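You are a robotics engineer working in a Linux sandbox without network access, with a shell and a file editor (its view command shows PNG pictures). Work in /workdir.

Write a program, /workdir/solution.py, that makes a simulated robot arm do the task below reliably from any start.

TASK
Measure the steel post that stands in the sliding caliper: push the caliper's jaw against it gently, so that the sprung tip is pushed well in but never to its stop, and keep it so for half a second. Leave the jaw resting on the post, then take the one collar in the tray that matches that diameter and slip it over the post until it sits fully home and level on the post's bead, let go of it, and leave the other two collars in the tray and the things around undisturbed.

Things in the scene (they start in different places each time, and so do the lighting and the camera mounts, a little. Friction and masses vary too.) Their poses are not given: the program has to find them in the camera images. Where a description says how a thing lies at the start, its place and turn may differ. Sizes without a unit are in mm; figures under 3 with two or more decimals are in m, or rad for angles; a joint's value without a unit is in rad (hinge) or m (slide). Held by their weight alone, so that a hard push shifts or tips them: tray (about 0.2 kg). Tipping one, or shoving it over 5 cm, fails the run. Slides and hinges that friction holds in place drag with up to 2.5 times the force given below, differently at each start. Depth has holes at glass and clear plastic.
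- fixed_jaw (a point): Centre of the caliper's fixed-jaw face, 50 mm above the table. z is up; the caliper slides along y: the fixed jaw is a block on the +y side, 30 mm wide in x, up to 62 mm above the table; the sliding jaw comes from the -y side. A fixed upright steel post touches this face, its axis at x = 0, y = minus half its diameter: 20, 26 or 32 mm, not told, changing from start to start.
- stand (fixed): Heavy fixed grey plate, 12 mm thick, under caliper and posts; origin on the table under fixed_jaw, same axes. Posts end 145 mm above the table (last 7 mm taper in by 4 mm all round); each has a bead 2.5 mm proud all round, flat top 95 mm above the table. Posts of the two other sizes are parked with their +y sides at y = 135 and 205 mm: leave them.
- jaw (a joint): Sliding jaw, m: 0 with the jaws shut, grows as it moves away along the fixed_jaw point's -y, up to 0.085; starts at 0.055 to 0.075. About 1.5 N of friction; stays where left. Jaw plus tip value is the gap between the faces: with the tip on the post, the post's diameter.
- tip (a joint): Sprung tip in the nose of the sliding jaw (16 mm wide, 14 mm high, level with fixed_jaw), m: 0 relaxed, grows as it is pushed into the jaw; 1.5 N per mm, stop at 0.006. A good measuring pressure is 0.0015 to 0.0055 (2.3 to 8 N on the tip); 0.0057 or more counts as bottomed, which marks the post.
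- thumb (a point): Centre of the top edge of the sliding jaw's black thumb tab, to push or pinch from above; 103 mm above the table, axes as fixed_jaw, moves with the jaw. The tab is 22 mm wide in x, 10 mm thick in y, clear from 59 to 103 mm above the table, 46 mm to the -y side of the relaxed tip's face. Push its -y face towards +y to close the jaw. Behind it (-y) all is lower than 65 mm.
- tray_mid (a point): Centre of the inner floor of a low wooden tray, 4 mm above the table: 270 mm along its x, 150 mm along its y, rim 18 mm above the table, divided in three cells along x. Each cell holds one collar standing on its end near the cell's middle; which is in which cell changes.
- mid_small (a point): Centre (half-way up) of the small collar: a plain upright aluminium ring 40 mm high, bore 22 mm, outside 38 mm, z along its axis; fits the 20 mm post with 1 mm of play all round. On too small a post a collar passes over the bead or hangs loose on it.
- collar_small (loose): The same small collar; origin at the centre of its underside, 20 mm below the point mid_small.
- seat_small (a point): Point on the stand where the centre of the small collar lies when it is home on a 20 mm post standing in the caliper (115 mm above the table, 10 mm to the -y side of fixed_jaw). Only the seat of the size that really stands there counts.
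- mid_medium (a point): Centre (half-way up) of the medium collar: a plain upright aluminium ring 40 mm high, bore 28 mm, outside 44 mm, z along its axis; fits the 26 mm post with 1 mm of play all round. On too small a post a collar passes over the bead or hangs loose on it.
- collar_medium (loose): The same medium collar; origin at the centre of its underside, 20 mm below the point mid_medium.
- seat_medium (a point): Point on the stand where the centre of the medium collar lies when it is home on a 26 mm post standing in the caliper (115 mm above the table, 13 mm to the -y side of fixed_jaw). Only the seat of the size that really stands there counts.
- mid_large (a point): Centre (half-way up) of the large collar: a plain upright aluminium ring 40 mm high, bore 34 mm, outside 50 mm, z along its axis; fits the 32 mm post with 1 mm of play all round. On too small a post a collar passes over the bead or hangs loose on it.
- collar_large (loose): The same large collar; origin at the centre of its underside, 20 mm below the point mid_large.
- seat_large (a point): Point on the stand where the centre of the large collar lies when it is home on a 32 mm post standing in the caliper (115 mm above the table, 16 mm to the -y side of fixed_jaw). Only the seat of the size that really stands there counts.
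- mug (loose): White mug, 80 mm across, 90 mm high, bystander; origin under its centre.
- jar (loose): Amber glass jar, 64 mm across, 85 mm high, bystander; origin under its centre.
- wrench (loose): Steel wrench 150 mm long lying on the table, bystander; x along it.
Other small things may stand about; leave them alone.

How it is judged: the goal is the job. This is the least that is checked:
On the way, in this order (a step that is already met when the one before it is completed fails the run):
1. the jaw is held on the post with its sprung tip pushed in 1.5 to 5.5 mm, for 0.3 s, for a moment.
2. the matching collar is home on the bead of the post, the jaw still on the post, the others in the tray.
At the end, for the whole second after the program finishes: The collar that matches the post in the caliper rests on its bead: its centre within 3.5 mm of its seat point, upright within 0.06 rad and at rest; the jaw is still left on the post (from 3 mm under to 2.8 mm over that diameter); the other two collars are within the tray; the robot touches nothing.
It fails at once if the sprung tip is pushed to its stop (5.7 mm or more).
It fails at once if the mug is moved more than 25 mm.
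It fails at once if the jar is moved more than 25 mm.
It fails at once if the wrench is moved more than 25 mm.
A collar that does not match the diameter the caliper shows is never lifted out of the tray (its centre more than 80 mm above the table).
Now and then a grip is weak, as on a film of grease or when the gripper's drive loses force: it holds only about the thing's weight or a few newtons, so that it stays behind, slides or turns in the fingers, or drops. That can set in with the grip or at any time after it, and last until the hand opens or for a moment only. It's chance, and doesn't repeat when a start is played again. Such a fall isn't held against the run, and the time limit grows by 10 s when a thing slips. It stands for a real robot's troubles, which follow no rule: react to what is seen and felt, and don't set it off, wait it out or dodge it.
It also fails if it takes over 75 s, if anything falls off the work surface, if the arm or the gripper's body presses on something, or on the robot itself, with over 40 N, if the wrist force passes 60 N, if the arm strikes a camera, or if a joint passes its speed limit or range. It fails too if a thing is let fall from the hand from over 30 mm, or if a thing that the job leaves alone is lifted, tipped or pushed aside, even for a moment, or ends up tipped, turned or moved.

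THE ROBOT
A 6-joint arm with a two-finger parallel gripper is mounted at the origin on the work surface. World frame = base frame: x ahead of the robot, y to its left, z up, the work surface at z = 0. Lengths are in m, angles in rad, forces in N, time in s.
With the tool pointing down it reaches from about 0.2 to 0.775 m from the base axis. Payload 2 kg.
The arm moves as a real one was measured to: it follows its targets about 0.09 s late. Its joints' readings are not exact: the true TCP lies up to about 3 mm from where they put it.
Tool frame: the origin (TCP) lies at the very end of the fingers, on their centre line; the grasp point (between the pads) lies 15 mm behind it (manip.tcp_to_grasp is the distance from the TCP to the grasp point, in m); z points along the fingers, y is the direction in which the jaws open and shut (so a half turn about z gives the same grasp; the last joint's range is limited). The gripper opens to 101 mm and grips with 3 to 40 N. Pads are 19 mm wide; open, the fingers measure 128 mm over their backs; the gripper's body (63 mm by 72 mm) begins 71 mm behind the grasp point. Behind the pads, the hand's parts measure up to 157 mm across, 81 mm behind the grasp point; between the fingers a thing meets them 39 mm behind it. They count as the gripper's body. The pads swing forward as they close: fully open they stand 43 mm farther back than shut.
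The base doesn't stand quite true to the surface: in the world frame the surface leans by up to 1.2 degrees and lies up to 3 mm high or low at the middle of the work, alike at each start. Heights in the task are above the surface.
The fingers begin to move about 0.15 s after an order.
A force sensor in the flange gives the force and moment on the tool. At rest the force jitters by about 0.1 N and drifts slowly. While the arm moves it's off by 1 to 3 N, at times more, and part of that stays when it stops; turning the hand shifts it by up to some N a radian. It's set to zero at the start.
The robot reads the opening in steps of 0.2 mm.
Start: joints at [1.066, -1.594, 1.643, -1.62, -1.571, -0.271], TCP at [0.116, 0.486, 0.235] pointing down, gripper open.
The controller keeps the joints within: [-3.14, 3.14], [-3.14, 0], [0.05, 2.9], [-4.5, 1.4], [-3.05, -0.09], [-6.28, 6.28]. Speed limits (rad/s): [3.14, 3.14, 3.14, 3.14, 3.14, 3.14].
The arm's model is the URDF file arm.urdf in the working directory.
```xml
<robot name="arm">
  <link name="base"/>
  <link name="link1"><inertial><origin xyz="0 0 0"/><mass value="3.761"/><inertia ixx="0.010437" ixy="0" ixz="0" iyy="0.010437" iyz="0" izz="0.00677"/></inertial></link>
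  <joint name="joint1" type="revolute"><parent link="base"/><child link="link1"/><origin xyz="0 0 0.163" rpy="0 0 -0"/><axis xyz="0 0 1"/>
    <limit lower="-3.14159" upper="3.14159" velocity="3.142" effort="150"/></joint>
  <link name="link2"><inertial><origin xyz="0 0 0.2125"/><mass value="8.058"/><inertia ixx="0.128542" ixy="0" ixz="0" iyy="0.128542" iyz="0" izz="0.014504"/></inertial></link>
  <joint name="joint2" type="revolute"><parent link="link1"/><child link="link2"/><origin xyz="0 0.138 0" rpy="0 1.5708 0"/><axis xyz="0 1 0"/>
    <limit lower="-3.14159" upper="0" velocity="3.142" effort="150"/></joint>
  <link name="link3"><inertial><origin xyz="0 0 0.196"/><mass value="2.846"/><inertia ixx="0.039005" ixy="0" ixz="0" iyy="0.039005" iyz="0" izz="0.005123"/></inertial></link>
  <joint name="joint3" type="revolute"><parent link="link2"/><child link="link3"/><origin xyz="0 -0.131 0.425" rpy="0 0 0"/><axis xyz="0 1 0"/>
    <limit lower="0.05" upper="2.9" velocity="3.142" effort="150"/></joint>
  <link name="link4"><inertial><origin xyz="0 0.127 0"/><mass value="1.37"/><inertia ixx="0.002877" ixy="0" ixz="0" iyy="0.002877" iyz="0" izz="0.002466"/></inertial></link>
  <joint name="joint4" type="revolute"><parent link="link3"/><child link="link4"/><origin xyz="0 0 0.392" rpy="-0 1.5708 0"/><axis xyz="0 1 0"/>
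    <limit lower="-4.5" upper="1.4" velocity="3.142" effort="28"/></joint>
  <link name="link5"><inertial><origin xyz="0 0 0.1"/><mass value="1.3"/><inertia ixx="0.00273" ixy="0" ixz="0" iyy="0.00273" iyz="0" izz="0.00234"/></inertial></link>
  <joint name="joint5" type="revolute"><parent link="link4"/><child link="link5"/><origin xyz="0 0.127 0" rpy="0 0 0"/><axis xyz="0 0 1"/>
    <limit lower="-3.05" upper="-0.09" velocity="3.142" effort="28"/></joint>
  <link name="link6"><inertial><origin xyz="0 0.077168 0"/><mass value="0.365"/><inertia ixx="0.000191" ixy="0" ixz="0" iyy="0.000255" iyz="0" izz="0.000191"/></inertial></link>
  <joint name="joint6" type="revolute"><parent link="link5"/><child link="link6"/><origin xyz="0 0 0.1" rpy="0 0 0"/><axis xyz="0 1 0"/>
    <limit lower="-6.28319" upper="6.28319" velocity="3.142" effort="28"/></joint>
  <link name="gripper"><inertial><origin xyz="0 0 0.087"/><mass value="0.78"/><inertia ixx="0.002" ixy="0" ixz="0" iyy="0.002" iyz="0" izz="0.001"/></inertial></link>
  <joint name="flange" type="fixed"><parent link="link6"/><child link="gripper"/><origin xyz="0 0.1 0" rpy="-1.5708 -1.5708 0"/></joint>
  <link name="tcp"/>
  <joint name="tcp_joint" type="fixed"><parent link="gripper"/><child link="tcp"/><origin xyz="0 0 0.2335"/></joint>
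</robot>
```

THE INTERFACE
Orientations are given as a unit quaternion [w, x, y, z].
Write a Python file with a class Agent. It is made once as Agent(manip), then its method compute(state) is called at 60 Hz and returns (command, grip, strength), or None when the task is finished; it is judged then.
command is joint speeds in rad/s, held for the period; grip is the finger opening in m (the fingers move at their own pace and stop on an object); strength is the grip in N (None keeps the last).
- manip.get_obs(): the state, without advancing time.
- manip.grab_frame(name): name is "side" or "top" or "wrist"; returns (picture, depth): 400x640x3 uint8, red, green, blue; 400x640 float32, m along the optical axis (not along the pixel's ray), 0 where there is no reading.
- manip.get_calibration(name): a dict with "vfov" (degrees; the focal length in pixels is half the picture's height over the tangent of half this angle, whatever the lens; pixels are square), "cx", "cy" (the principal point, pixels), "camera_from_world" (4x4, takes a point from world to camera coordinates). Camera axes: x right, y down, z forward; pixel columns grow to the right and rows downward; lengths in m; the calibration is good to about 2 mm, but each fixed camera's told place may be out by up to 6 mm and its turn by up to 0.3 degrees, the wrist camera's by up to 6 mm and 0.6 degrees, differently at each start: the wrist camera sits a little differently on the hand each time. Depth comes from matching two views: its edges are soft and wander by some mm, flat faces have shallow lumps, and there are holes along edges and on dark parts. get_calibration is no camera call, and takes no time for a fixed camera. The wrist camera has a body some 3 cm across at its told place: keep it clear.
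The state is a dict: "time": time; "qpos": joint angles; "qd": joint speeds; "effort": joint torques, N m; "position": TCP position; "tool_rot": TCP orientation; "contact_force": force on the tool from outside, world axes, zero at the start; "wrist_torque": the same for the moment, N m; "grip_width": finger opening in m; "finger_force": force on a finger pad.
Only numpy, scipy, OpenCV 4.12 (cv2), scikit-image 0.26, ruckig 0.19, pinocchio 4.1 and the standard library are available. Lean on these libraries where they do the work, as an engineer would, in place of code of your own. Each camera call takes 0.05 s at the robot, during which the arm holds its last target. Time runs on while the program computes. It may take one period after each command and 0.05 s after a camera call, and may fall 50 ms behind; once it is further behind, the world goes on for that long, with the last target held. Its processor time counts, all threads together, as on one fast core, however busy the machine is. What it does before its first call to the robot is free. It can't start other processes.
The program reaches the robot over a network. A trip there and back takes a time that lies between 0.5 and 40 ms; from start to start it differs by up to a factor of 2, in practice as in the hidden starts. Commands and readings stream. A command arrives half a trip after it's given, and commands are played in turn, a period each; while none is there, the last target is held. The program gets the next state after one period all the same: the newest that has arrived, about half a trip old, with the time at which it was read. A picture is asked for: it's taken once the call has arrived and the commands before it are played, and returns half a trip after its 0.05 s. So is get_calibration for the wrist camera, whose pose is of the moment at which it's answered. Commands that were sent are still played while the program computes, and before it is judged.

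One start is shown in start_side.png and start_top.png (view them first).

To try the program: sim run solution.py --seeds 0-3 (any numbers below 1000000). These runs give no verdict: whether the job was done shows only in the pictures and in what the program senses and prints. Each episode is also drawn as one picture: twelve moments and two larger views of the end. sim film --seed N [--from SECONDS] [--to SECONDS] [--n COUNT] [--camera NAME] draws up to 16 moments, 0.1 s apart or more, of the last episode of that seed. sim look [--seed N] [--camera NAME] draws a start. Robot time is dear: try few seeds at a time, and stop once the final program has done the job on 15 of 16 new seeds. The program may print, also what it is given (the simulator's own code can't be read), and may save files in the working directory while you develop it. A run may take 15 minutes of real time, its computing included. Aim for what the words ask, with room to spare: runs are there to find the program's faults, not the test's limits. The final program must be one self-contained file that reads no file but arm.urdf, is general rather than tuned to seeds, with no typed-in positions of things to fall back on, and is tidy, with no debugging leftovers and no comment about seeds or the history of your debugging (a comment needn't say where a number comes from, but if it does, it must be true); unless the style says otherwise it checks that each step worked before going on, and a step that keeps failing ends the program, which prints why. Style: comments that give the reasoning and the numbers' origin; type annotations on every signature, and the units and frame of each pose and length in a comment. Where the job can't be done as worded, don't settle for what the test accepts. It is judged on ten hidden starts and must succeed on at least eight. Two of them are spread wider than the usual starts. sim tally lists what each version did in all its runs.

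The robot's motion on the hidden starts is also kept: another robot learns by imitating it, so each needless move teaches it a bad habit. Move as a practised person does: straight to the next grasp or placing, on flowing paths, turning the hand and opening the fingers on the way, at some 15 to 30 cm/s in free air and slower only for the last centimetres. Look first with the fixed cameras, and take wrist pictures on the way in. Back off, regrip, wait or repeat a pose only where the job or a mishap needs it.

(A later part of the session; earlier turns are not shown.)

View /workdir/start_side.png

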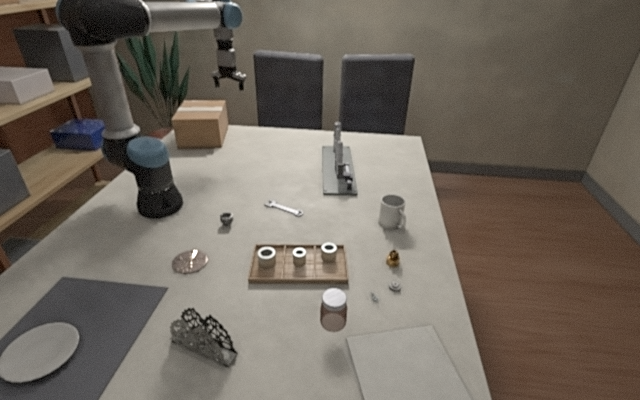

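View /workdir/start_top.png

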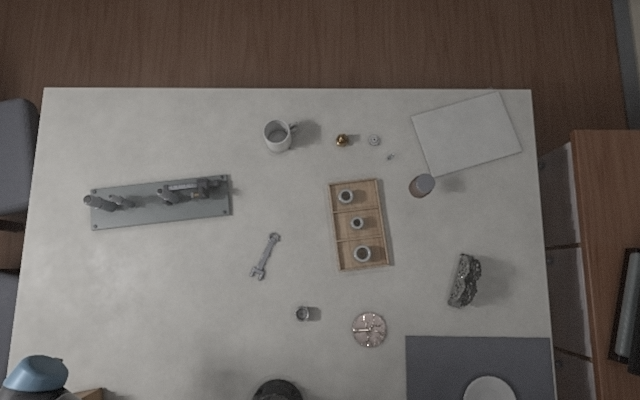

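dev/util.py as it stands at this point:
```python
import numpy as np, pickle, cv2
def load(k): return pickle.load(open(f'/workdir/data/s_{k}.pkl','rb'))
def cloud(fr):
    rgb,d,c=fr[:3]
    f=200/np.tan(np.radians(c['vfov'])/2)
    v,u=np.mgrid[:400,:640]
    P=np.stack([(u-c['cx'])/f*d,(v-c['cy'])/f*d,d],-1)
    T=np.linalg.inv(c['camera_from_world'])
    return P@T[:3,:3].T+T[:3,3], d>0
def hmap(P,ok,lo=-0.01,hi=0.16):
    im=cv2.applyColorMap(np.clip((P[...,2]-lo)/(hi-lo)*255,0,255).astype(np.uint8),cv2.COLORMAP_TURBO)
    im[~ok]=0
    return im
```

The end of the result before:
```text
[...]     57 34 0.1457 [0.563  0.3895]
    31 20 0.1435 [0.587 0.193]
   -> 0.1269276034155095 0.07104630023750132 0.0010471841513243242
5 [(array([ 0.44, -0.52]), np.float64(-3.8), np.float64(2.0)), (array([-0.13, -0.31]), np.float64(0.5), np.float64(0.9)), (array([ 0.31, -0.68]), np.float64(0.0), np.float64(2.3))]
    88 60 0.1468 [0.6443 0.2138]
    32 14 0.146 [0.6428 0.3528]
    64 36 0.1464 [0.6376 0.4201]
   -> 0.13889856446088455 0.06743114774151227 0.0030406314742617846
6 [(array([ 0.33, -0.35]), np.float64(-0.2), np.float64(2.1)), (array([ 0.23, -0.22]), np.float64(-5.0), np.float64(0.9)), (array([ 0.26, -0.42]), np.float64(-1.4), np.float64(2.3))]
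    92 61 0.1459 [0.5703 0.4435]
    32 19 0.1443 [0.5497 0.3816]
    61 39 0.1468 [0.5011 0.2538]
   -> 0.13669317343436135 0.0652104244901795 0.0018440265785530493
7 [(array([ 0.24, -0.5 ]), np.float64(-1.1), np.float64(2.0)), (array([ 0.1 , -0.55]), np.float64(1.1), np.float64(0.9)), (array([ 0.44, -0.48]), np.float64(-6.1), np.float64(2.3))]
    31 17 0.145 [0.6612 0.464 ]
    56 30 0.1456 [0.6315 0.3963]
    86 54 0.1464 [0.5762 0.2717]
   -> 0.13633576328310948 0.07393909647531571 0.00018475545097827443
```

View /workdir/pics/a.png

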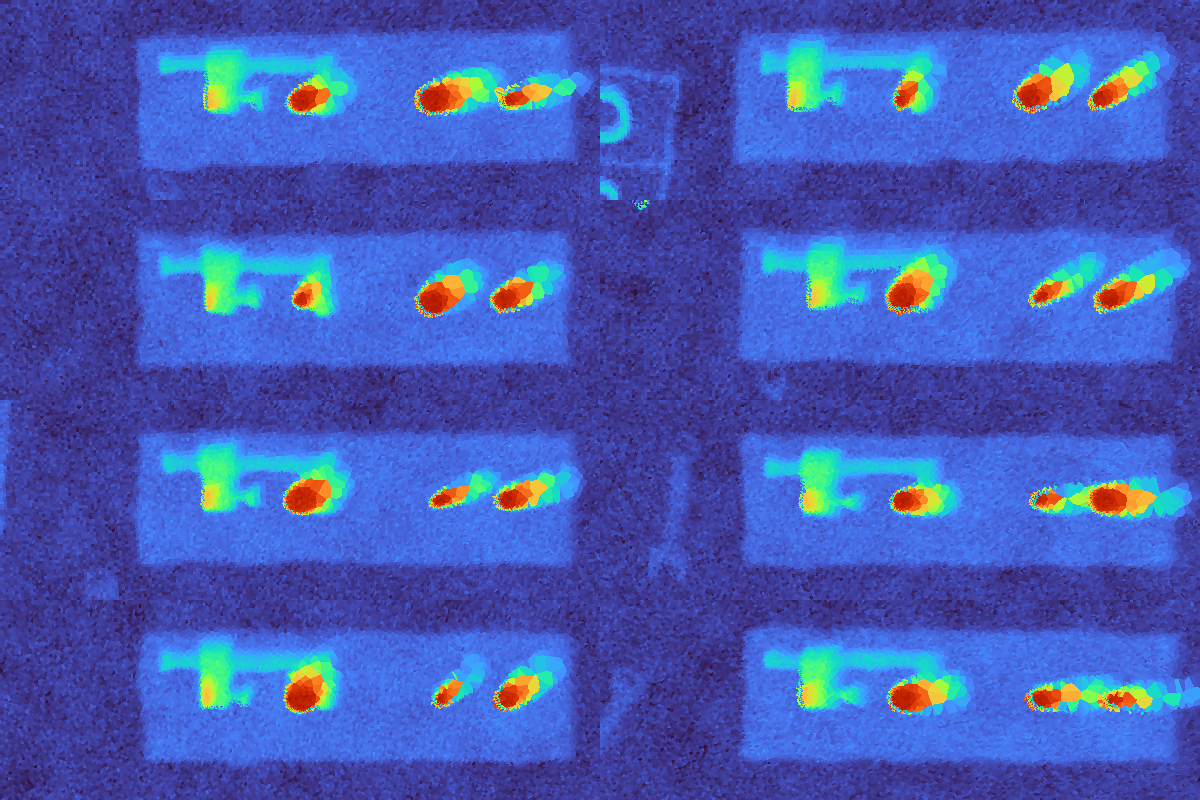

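```bash
cd /workdir; cat > dev/probe1.py <<'E'
import numpy as np, pickle, glob, cv2, itertools, pinocchio as pin, ruckig
from scipy import ndimage as ni
DT=1/60
def cloud(rgb,d,c):
    f=200/np.tan(np.radians(c['vfov'])/2)
    v,u=np.mgrid[:400,:640]
    P=np.stack([(u-c['cx'])/f*d,(v-c['cy'])/f*d,d],-1)
    T=np.linalg.inv(c['camera_from_world'])
    return P@T[:3,:3].T+T[:3,3], d>0
def plane(P):
    A=np.c_[P[:,:2],np.ones(len(P))];k=np.abs(P[:,2])<0.03
    for tol in (0.012,0.008,0.006,0.005):
        c=np.linalg.lstsq(A[k],P[k,2],rcond=None)[0];k=np.abs(A@c-P[:,2])<tol
    return c
class Agent:
    def __init__(s,m):
        s.m=m;s.model=pin.buildModelFromUrdf('arm.urdf');s.data=s.model.createData();s.f=s.model.getFrameId('tcp')
        s.g=s.run();s.grip=0.101;s.log=[];s.fr={};s.q=None;s.tag=''
    def ik(s,x):
        c,sn=np.cos(x[3]),np.sin(x[3]);R=np.array([[c,sn,0],[sn,-c,0],[0,0,-1.]])
        q=s.q.copy()
        for _ in range(3):
            J=pin.computeFrameJacobian(s.model,s.data,q,s.f,pin.LOCAL_WORLD_ALIGNED);T=pin.updateFramePlacement(s.model,s.data,s.f)
            q+=np.linalg.solve(J,np.r_[x[:3]-T.translation,pin.log3(R@T.rotation.T)])
        return q
    def compute(s,st):
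        s.st=st
        if s.q is None:
            s.q=st['qpos'].copy();pin.framesForwardKinematics(s.model,s.data,s.q);T=s.data.oMf[s.f]
            s.x=np.r_[T.translation,np.arctan2(T.rotation[1,0],T.rotation[0,0])]
        try: next(s.g)
        except StopIteration:
            pickle.dump((s.log,s.fr,s.info),open('/workdir/data/p_%d.pkl'%(abs(s.info['post'][0])*1e4),'wb'));print(s.info);return None
        q=s.ik(s.x);v=(q-s.q)/DT;s.q=q
        s.log.append(dict(st,x=s.x.copy(),q=q,tag=s.tag))
        return v,s.grip,20.
    def mv(s,x,v=.25):
        x=np.array(x,float);x0=s.x.copy();T=max(.3,1.875*np.linalg.norm(x[:3]-x0[:3])/v,abs(x[3]-x0[3])*1.5);n=int(T/DT)+1
        for i in range(1,n+1):
            u=i/n;s.x=x0+(x-x0)*u**3*(10-15*u+6*u*u);yield
    def wait(s,t):
        for _ in range(int(t/DT)):yield
    def pic(s,n,w=.25):
        yield from s.wait(w)
        s.fr[n]=(*s.m.grab_frame('wrist'),s.m.get_calibration('wrist'),s.st)
    def run(s):
        fr=(*s.m.grab_frame('top'),s.m.get_calibration('top'));s.fr['top']=fr
        P,ok=cloud(*fr);r=np.hypot(P[...,0],P[...,1]);c=plane(P[ok&(r<0.8)&(r>0.15)][::7])
        H=P[...,2]-P[...,0]*c[0]-P[...,1]*c[1]-c[2]
        lab,n=ni.label(ok&(H>0.125)&(r<0.85)&(r>.2));ps=[]
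        for i in range(1,n+1):
            m=lab==i
            if m.sum()<5:continue
            top=np.percentile(H[m],90)
            if top<0.16: ps.append((P[m&(H>top-0.008)].mean(0)[:2],m.sum()))
        for A,B,E in itertools.permutations(ps,3):
            a,b,e=A[0],B[0],E[0]
            if abs(np.linalg.norm(b-a)-.135)<.02 and abs(np.linalg.norm(e-b)-.07)<.02 and np.linalg.norm(e-a)>.18:break
        size=int(A[1]>B[1])+int(A[1]>E[1]);D=.02+.006*size
        y=(e-a)/np.linalg.norm(e-a);yaw=np.arctan2(-y[0],y[1])
        lab,n=ni.label(ok&(H>0.028)&(r<0.85)&(r>.2));cs=[]
        for i in range(1,n+1):
            m=lab==i
            if 40<m.sum()<300 and .036<np.percentile(H[m],90)<.052: cs.append((P[m].mean(0)[:2],np.linalg.norm(P[m][:,:2]-P[m].mean(0)[:2],axis=1).mean()))
        cs.sort(key=lambda t:t[1]);s.info=dict(post=a,y=y,D=D,cs=cs)
        yield from s.pic('start',0)
        s.grip=0
        yield from s.mv([*(a+.03*y),.21,yaw]);yield from s.pic('over')
        b=a+y*(D/2-.075-.051-.0135-.012)
        yield from s.mv([*b,.17,yaw]);yield from s.pic('hover')
        yield from s.mv([*b,.13,yaw]);yield from s.pic('hover2')
        yield from s.mv([*b,.087,yaw]);yield from s.pic('low')
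        yield from s.wait(.2)
        f0=s.st['contact_force'];s.tag='push';v=0
        for i in range(900):
            d=(a-s.x[:2])@y-(D/2+.051+.0135)
            v+=np.clip((.04 if d>.015 else .008)-v,-.003,.003);s.x[:2]+=y*v*DT;yield
            if -(s.st['contact_force']-f0)[:2]@y>6.5 or d<-.012:break
        s.tag='hold';yield from s.wait(.6);yield from s.pic('pushed')
        s.tag='back'
        yield from s.mv([*(s.x[:2]-.008*y),.087,yaw],.015);yield from s.pic('back')
        s.tag=''
        yield from s.mv([*s.x[:2],.16,yaw]);yield from s.pic('up')
        s.grip=D+.018+.03;cp=cs[size][0]
        yield from s.mv([*cp,.16,0]);yield from s.pic('tray')
        yield from s.mv([*cp,.08,0]);yield from s.pic('tray2')
        yield from s.mv([*cp,.012,0],.1);yield from s.pic('tray3')
        s.tag='close';s.grip=0;yield from s.wait(.8);yield from s.pic('grip');s.tag=''
        yield from s.mv([*cp,.18,0]);yield from s.pic('lift')
        yield from s.mv([*(a-.05*y),.18,yaw]);yield from s.pic('near')
        yield from s.mv([*a,.18,yaw]);yield from s.pic('above')
E
sim run dev/probe1.py --seeds 0; ls data pics
```

```text
seed 0: ran (26.2 s, 0.12 s of it while the program computed)
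  peaks (forces smoothed over 0.04 s; joint_speed as a share of its limit): {'wrist_N': 7.59, 'joint_speed': 0.2}
  printed:
    {'post': array([0.48438339, 0.23178031]), 'y': array([-0.0186475 ,  0.99982612]), 'D': 0.026000000000000002, 'cs': [(array([ 0.49863155, -0.19231238]), np.float64(0.014596100240712603)), (array([ 0.57790174, -0.1437383 ]), np.float64(0.017456942881126432)), (array([ 0.41140598, -0.19612629]), np.float64(0.021016133824768808))]}
seed 0 drawn, picture: /workdir/pics/film_9_0.png
1 run
data:
p_4843.pkl
s_0.pkl
s_1.pkl
s_2.pkl
s_3.pkl
s_4.pkl
s_5.pkl
s_6.pkl
s_7.pkl

pics:
a.png
b.png
c.png
film_9_0.png
look_1.png
look_2.png
look_3.png
```

```bash
cd /workdir/dev; cat >> util.py <<'E'
def plot(series,path,w=1400,h=260,t=None):
    out=[]
    cols=[(0,0,220),(0,150,0),(220,0,0),(0,0,0),(200,0,200)]
    for name,t,Y in series:
        Y=np.asarray(Y,float).reshape(len(t),-1);t=np.asarray(t);im=np.full((h,w,3),255,np.uint8);lo,hi=Y.min(),Y.max()+1e-9
        for g in np.linspace(lo,hi,6):
            yy=int(h-10-(g-lo)/(hi-lo)*(h-30));cv2.line(im,(60,yy),(w,yy),(220,220,220));cv2.putText(im,f'{g:.2f}',(0,yy),0,.4,(0,0,0))
        for g in np.linspace(t.min(),t.max(),11):
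            xx=int(60+(g-t.min())/np.ptp(t)*(w-100));cv2.line(im,(xx,0),(xx,h),(220,220,220));cv2.putText(im,f'{g:.2f}',(xx,h-1),0,.4,(0,0,0))
        for j in range(Y.shape[1]):
            cv2.polylines(im,[np.c_[60+(t-t.min())/np.ptp(t)*(w-100),h-10-(Y[:,j]-lo)/(hi-lo)*(h-30)].astype(np.int32)],False,cols[j%5])
        cv2.putText(im,name,(70,14),0,.5,(0,0,0));out.append(im)
    cv2.imwrite(path,np.vstack(out))
E
cat > v3.py <<'E'
from util import *
log,fr,info=pickle.load(open('../data/p_4843.pkl','rb'))
def sheet(ns,p):
    r=[]
    for n in ns:
        P,ok=cloud(fr[n]);im=np.hstack([fr[n][0][...,::-1],hmap(P,ok,0,.2)]);cv2.putText(im,n,(5,20),0,.7,(0,0,255),2);r.append(im)
    cv2.imwrite(p,np.vstack(r))
sheet(['over','hover','low','pushed'],'../pics/a.png')
sheet(['tray2','grip','near','above'],'../pics/b.png')
t=np.array([l['time'] for l in log]);F=np.array([l['contact_force'] for l in log]);p=np.array([l['position'] for l in log]);x=np.array([l['x'][:3] for l in log])
m=np.array([l['tag'] in('push','hold','back') for l in log])
y=info['y'];s=((p[:,:2]-info['post'])@y)*1e3;sx=((x[:,:2]-info['post'])@y)*1e3
plot([('F',t,F),('Fpush',t[m],F[m]),('s',t[m],np.c_[s,sx][m]),('F vs s',s[m],-F[m,:2]@y),('w',t,np.array([[l['grip_width']*1e3,l['finger_force']] for l in log])),('err',t,(p-x)*1e3)],'../pics/c.png',h=230)
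for n in fr:
    if n!='top':print(n,fr[n][3]['time'],fr[n][3]['position'],fr[n][3]['grip_width'],fr[n][1][fr[n][1]>0].min())
E
python3 v3.py
```

View /workdir/pics/a.png

View /workdir/pics/b.png

View /workdir/pics/c.png

View /workdir/pics/film_9_0.png

```text
start 0.0 [0.11582793 0.48639206 0.23499387] 0.100796 0.09908767
over 3.6833 [0.48382565 0.26178156 0.21000364] -0.0 0.09918832
hover 5.3083 [0.48697002 0.09329675 0.17000349] -0.0 0.09926504
hover2 5.95 [0.48693814 0.09331094 0.12997336] -0.0 0.09910908
low 6.6083 [0.48693399 0.09330554 0.08695939] -0.0 0.099135235
pushed 11.025 [0.48591955 0.15761438 0.08692353] -0.0 0.09939943
back 12.3583 [0.4859008  0.15056405 0.08700748] -0.0 0.09934104
up 13.2417 [0.48592818 0.15056687 0.16003216] -0.0 0.09921972
tray 15.8833 [ 0.57789825 -0.14374386  0.15999977] 0.074036 0.09935072
tray2 16.825 [ 0.5778881  -0.14372639  0.07997111] 0.074036 0.09940734
tray3 18.4333 [ 0.57790073 -0.14373282  0.01200212] 0.074036 0.09912876
grip 19.5667 [ 0.57807586 -0.1438399   0.01224589] 0.042816 0.09969666
lift 21.1667 [ 0.57785608 -0.14371459  0.17990749] 0.042816 0.09946224
near 24.0417 [0.4852561  0.18179134 0.17991634] 0.042816 0.09863072
above 24.75 [0.48430415 0.23181381 0.1798956 ] 0.042816 0.09896583
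```

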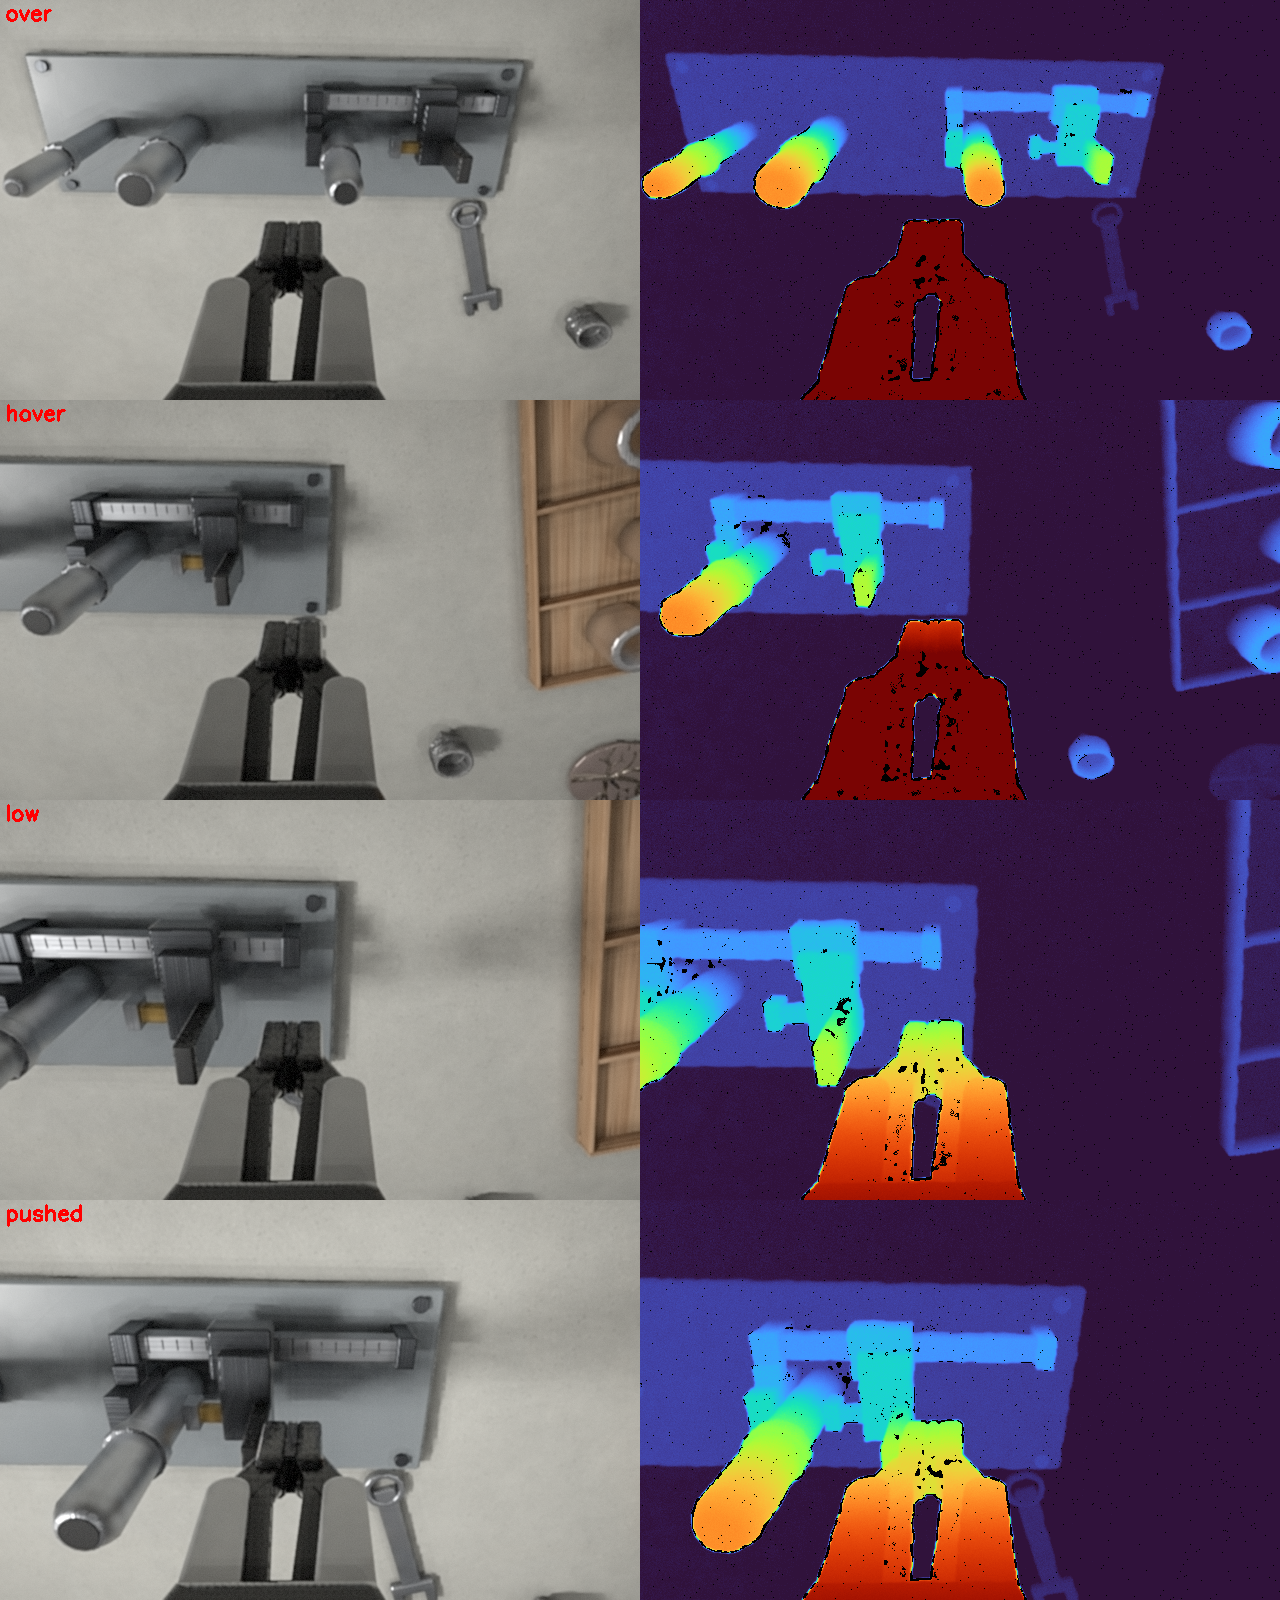

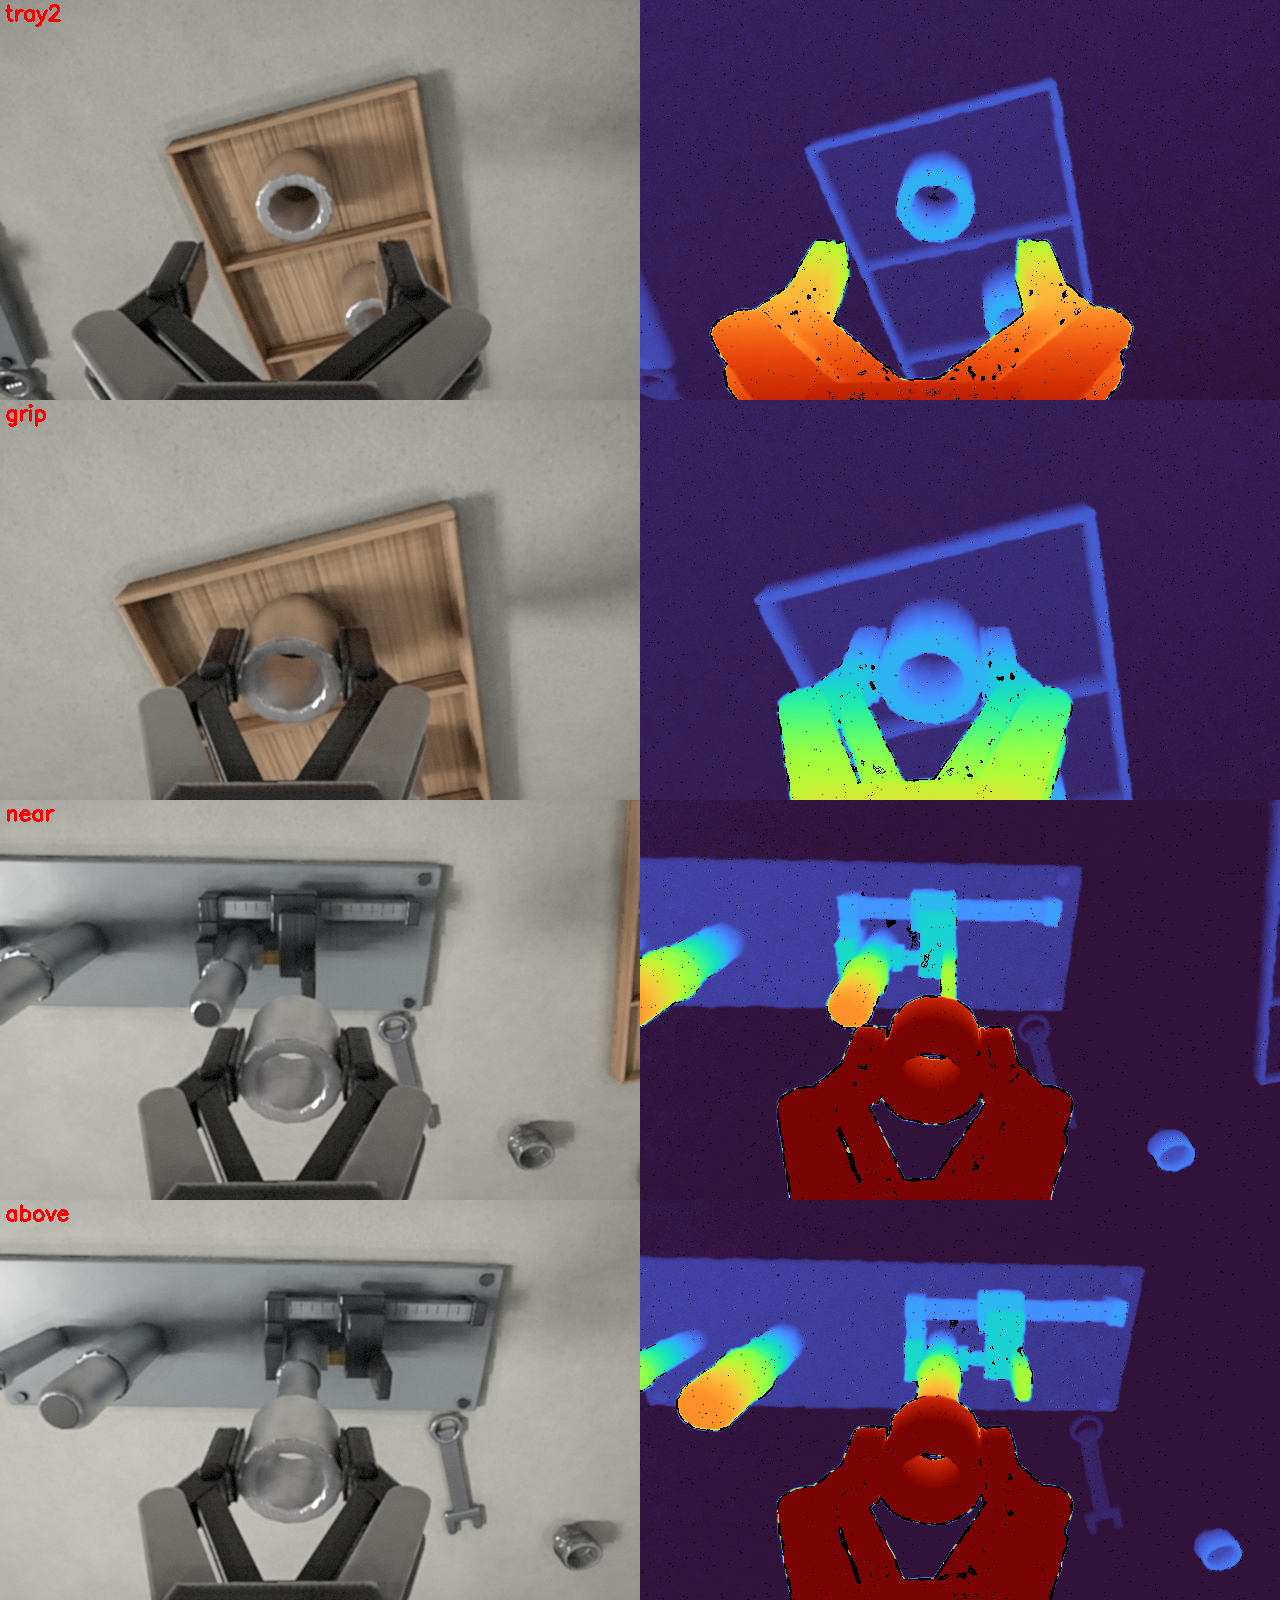

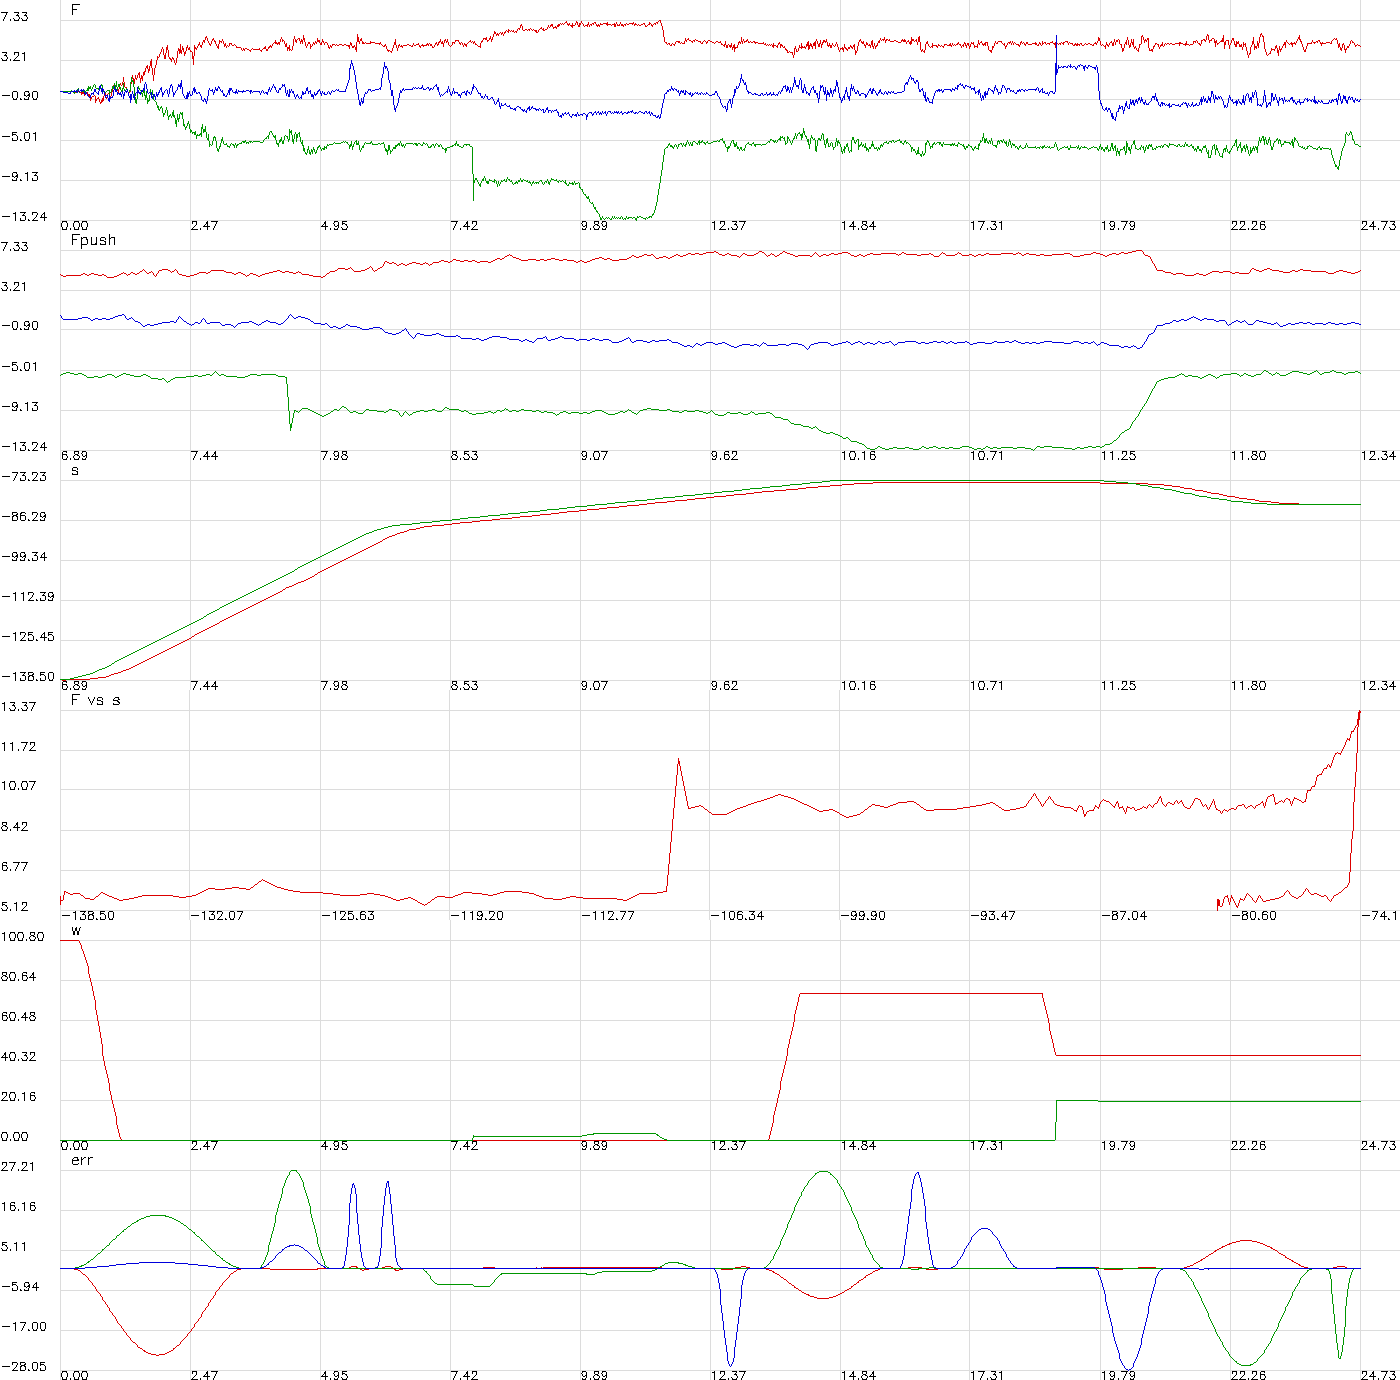

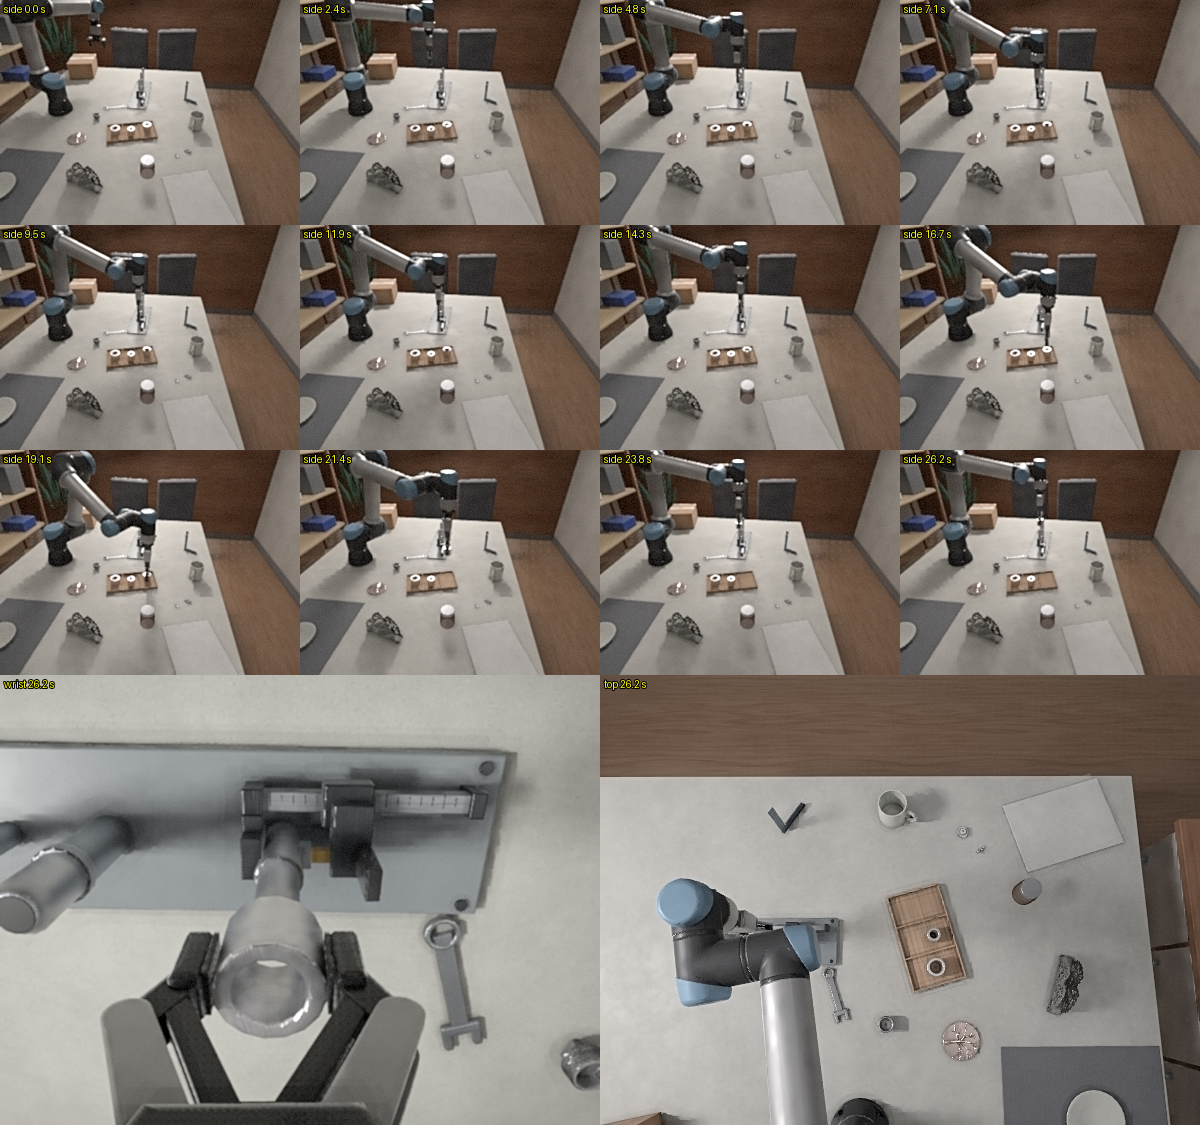

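```bash
cd /workdir/dev; cat > v4.py <<'E'
from util import *
from scipy.spatial.transform import Rotation as Ro
from scipy.optimize import least_squares
log,fr,info=pickle.load(open('../data/p_4843.pkl','rb'))
def plane(P):
    A=np.c_[P[:,:2],np.ones(len(P))];k=np.abs(P[:,2])<0.02
    for tol in (0.008,0.004,0.003,0.002):
        c=np.linalg.lstsq(A[k],P[k,2],rcond=None)[0];k=np.abs(A@c-P[:,2])<tol
    return c,np.std((A@c-P[:,2])[k])
def scat(pts,ctr,half,col=None):
    im=np.full((400,400,3),255,np.uint8);q=((pts-ctr)/half*200+200).astype(int);k=(q>=0).all(1)&(q<400).all(1)
    for g in np.arange(-half,half,.01):
        x=int(g/half*200+200);im[x]=225;im[:,x]=225
    im[399-q[k,1],q[k,0]]=0 if col is None else cv2.applyColorMap(np.clip(col[k]*255,0,255).astype(np.uint8),cv2.COLORMAP_TURBO)[:,0]
    return im
ims=[]
for n in fr:
    if n=='top':continue
    P,ok=cloud(fr[n]);P=P[ok];c,s=plane(P[::9]);H=P[:,2]-P[:,:2]@c[:2]-c[2]
    st=fr[n][3];R=Ro.from_quat(st['tool_rot'],scalar_first=True).as_matrix();L=(P-st['position'])@R
    o=f"{n:7s} {np.degrees(c[:2]).round(2)} z {1e3*(c@[.48,.1,1]):.1f} s {s*1e3:.2f}"
    r=np.linalg.norm(P[:,:2]-info['post'],axis=1)
    k=(r<.025)&(H>.1)&(H<.149)
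    if k.sum()>200:
        kt=k&(H>.1425);ks=k&(H<.134)
        f=least_squares(lambda x:np.linalg.norm(P[ks,:2]-x[:2],axis=1)-x[2],[*info['post'],.013],loss='soft_l1',f_scale=.0005)
        g=least_squares(lambda x:np.linalg.norm(P[ks,:2]-x[:2],axis=1)-.013,[*info['post']],loss='soft_l1',f_scale=.0005)
        o+=f" top {(P[kt,:2].mean(0)*1e3).round(1)} h {np.median(H[kt])*1e3:.1f} cyl {(f.x*1e3).round(1)} {(g.x*1e3).round(1)}"
        if n in('over','hover','pushed','near'):
            k=(r<.03)&(H>.07);ims.append(np.vstack([scat(P[k,:2],info['post'],.03,(H[k]-.07)/.08),scat(np.c_[np.linalg.norm(P[k,:2]-g.x,axis=1),H[k]],[0.0,.115],.04)]))
    print(o)
cv2.imwrite('../pics/a.png',np.hstack(ims))
ims=[]
for n in ('start','hover','tray2','lift'):
    P,ok=cloud(fr[n]);P=P[ok];st=fr[n][3];R=Ro.from_quat(st['tool_rot'],scalar_first=True).as_matrix();L=(P-st['position'])@R
    k=(L[:,2]<.03)&(L[:,2]>-.08)&(abs(L[:,0])<.04)
    ims.append(np.vstack([scat(L[k][:,[1,2]]*[1,-1],[0,.02],.07,L[k,0]/.06+.5),scat(L[k][:,[0,2]]*[1,-1],[0,.02],.04),scat(L[k][:,[1,0]],[0,0],.04,-L[k,2]/.06)]))
cv2.imwrite('../pics/b.png',np.hstack(ims))
E
python3 v4.py 2>&1 | grep -v -i warn
```

View /workdir/pics/a.png

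View /workdir/pics/b.png

```text
  o+=f" top {(P[kt,:2].mean(0)*1e3).round(1)} h {np.median(H[kt])*1e3:.1f} cyl {(f.x*1e3).round(1)} {(g.x*1e3).round(1)}"
  ret = um.true_divide(
  return _methods._mean(a, axis=axis, dtype=dtype,
  ret = ret.dtype.type(ret / rcount)
start   [-0.38 -0.19] z -5.6 s 0.78
over    [0.21 0.38] z -1.8 s 0.75 top [473.1 231.1] h 145.4 cyl [471.1 231.2  12.8] [493.7 234.6]
hover   [0.34 0.25] z 0.6 s 0.79 top [475.2 229.2] h 145.3 cyl [473.6 231.3  12.5] [473.2 231.7]
hover2  [0.33 0.24] z 0.6 s 0.75 top [472.3 222.4] h 144.3 cyl [473.4 231.   12.7] [473.2 231.3]
low     [0.29 0.31] z 0.6 s 0.67 top [nan nan] h nan cyl [473.2 228.9  11. ] [473.2 231. ]
pushed  [0.24 0.39] z -0.2 s 0.66 top [475.1 228.6] h 145.4 cyl [472.5 230.5  12.8] [472.4 230.6]
back    [0.24 0.37] z -0.1 s 0.66 top [475.1 228.3] h 145.4 cyl [472.7 230.3  12.8] [472.5 230.5]
up      [0.25 0.34] z -0.3 s 0.72 top [474.5 229.6] h 145.5 cyl [472.8 231.   12.4] [472.2 231.5]
tray    [0.35 0.3 ] z 3.6 s 0.72
tray2   [0.27 0.32] z 4.2 s 0.67
tray3   [0.19 0.32] z 4.7 s 0.65
grip    [0.23 0.29] z 4.4 s 0.63
lift    [0.37 0.29] z 3.5 s 0.73
near    [0.24 0.36] z -0.8 s 0.73 top [474.1 230.1] h 145.5 cyl [472.1 231.6  12.8] [471.9 231.7]
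above   [0.22 0.37] z -1.3 s 0.73 top [482.  227.1] h 145.3 cyl [471.8 230.9  12.6] [494.6 228.5]
Traceback (most recent call last):
  File "/workdir/dev/v4.py", line 37, in <module>
    ims.append(np.vstack([scat(L[k][:,[1,2]]*[1,-1],[0,.02],.07,L[k,0]/.06+.5),scat(L[k][:,[0,2]]*[1,-1],[0,.02],.04),scat(L[k][:,[1,0]],[0,0],.04,-L[k,2]/.06)]))
                          ~~~~^^^^^^^^^^^^^^^^^^^^^^^^^^^^^^^^^^^^^^^^^^^^^^^^
  File "/workdir/dev/v4.py", line 13, in scat
    x=int(g/half*200+200);im[x]=225;im[:,x]=225
                          ~~^^^
IndexError: index 400 is out of bounds for axis 0 with size 400
```

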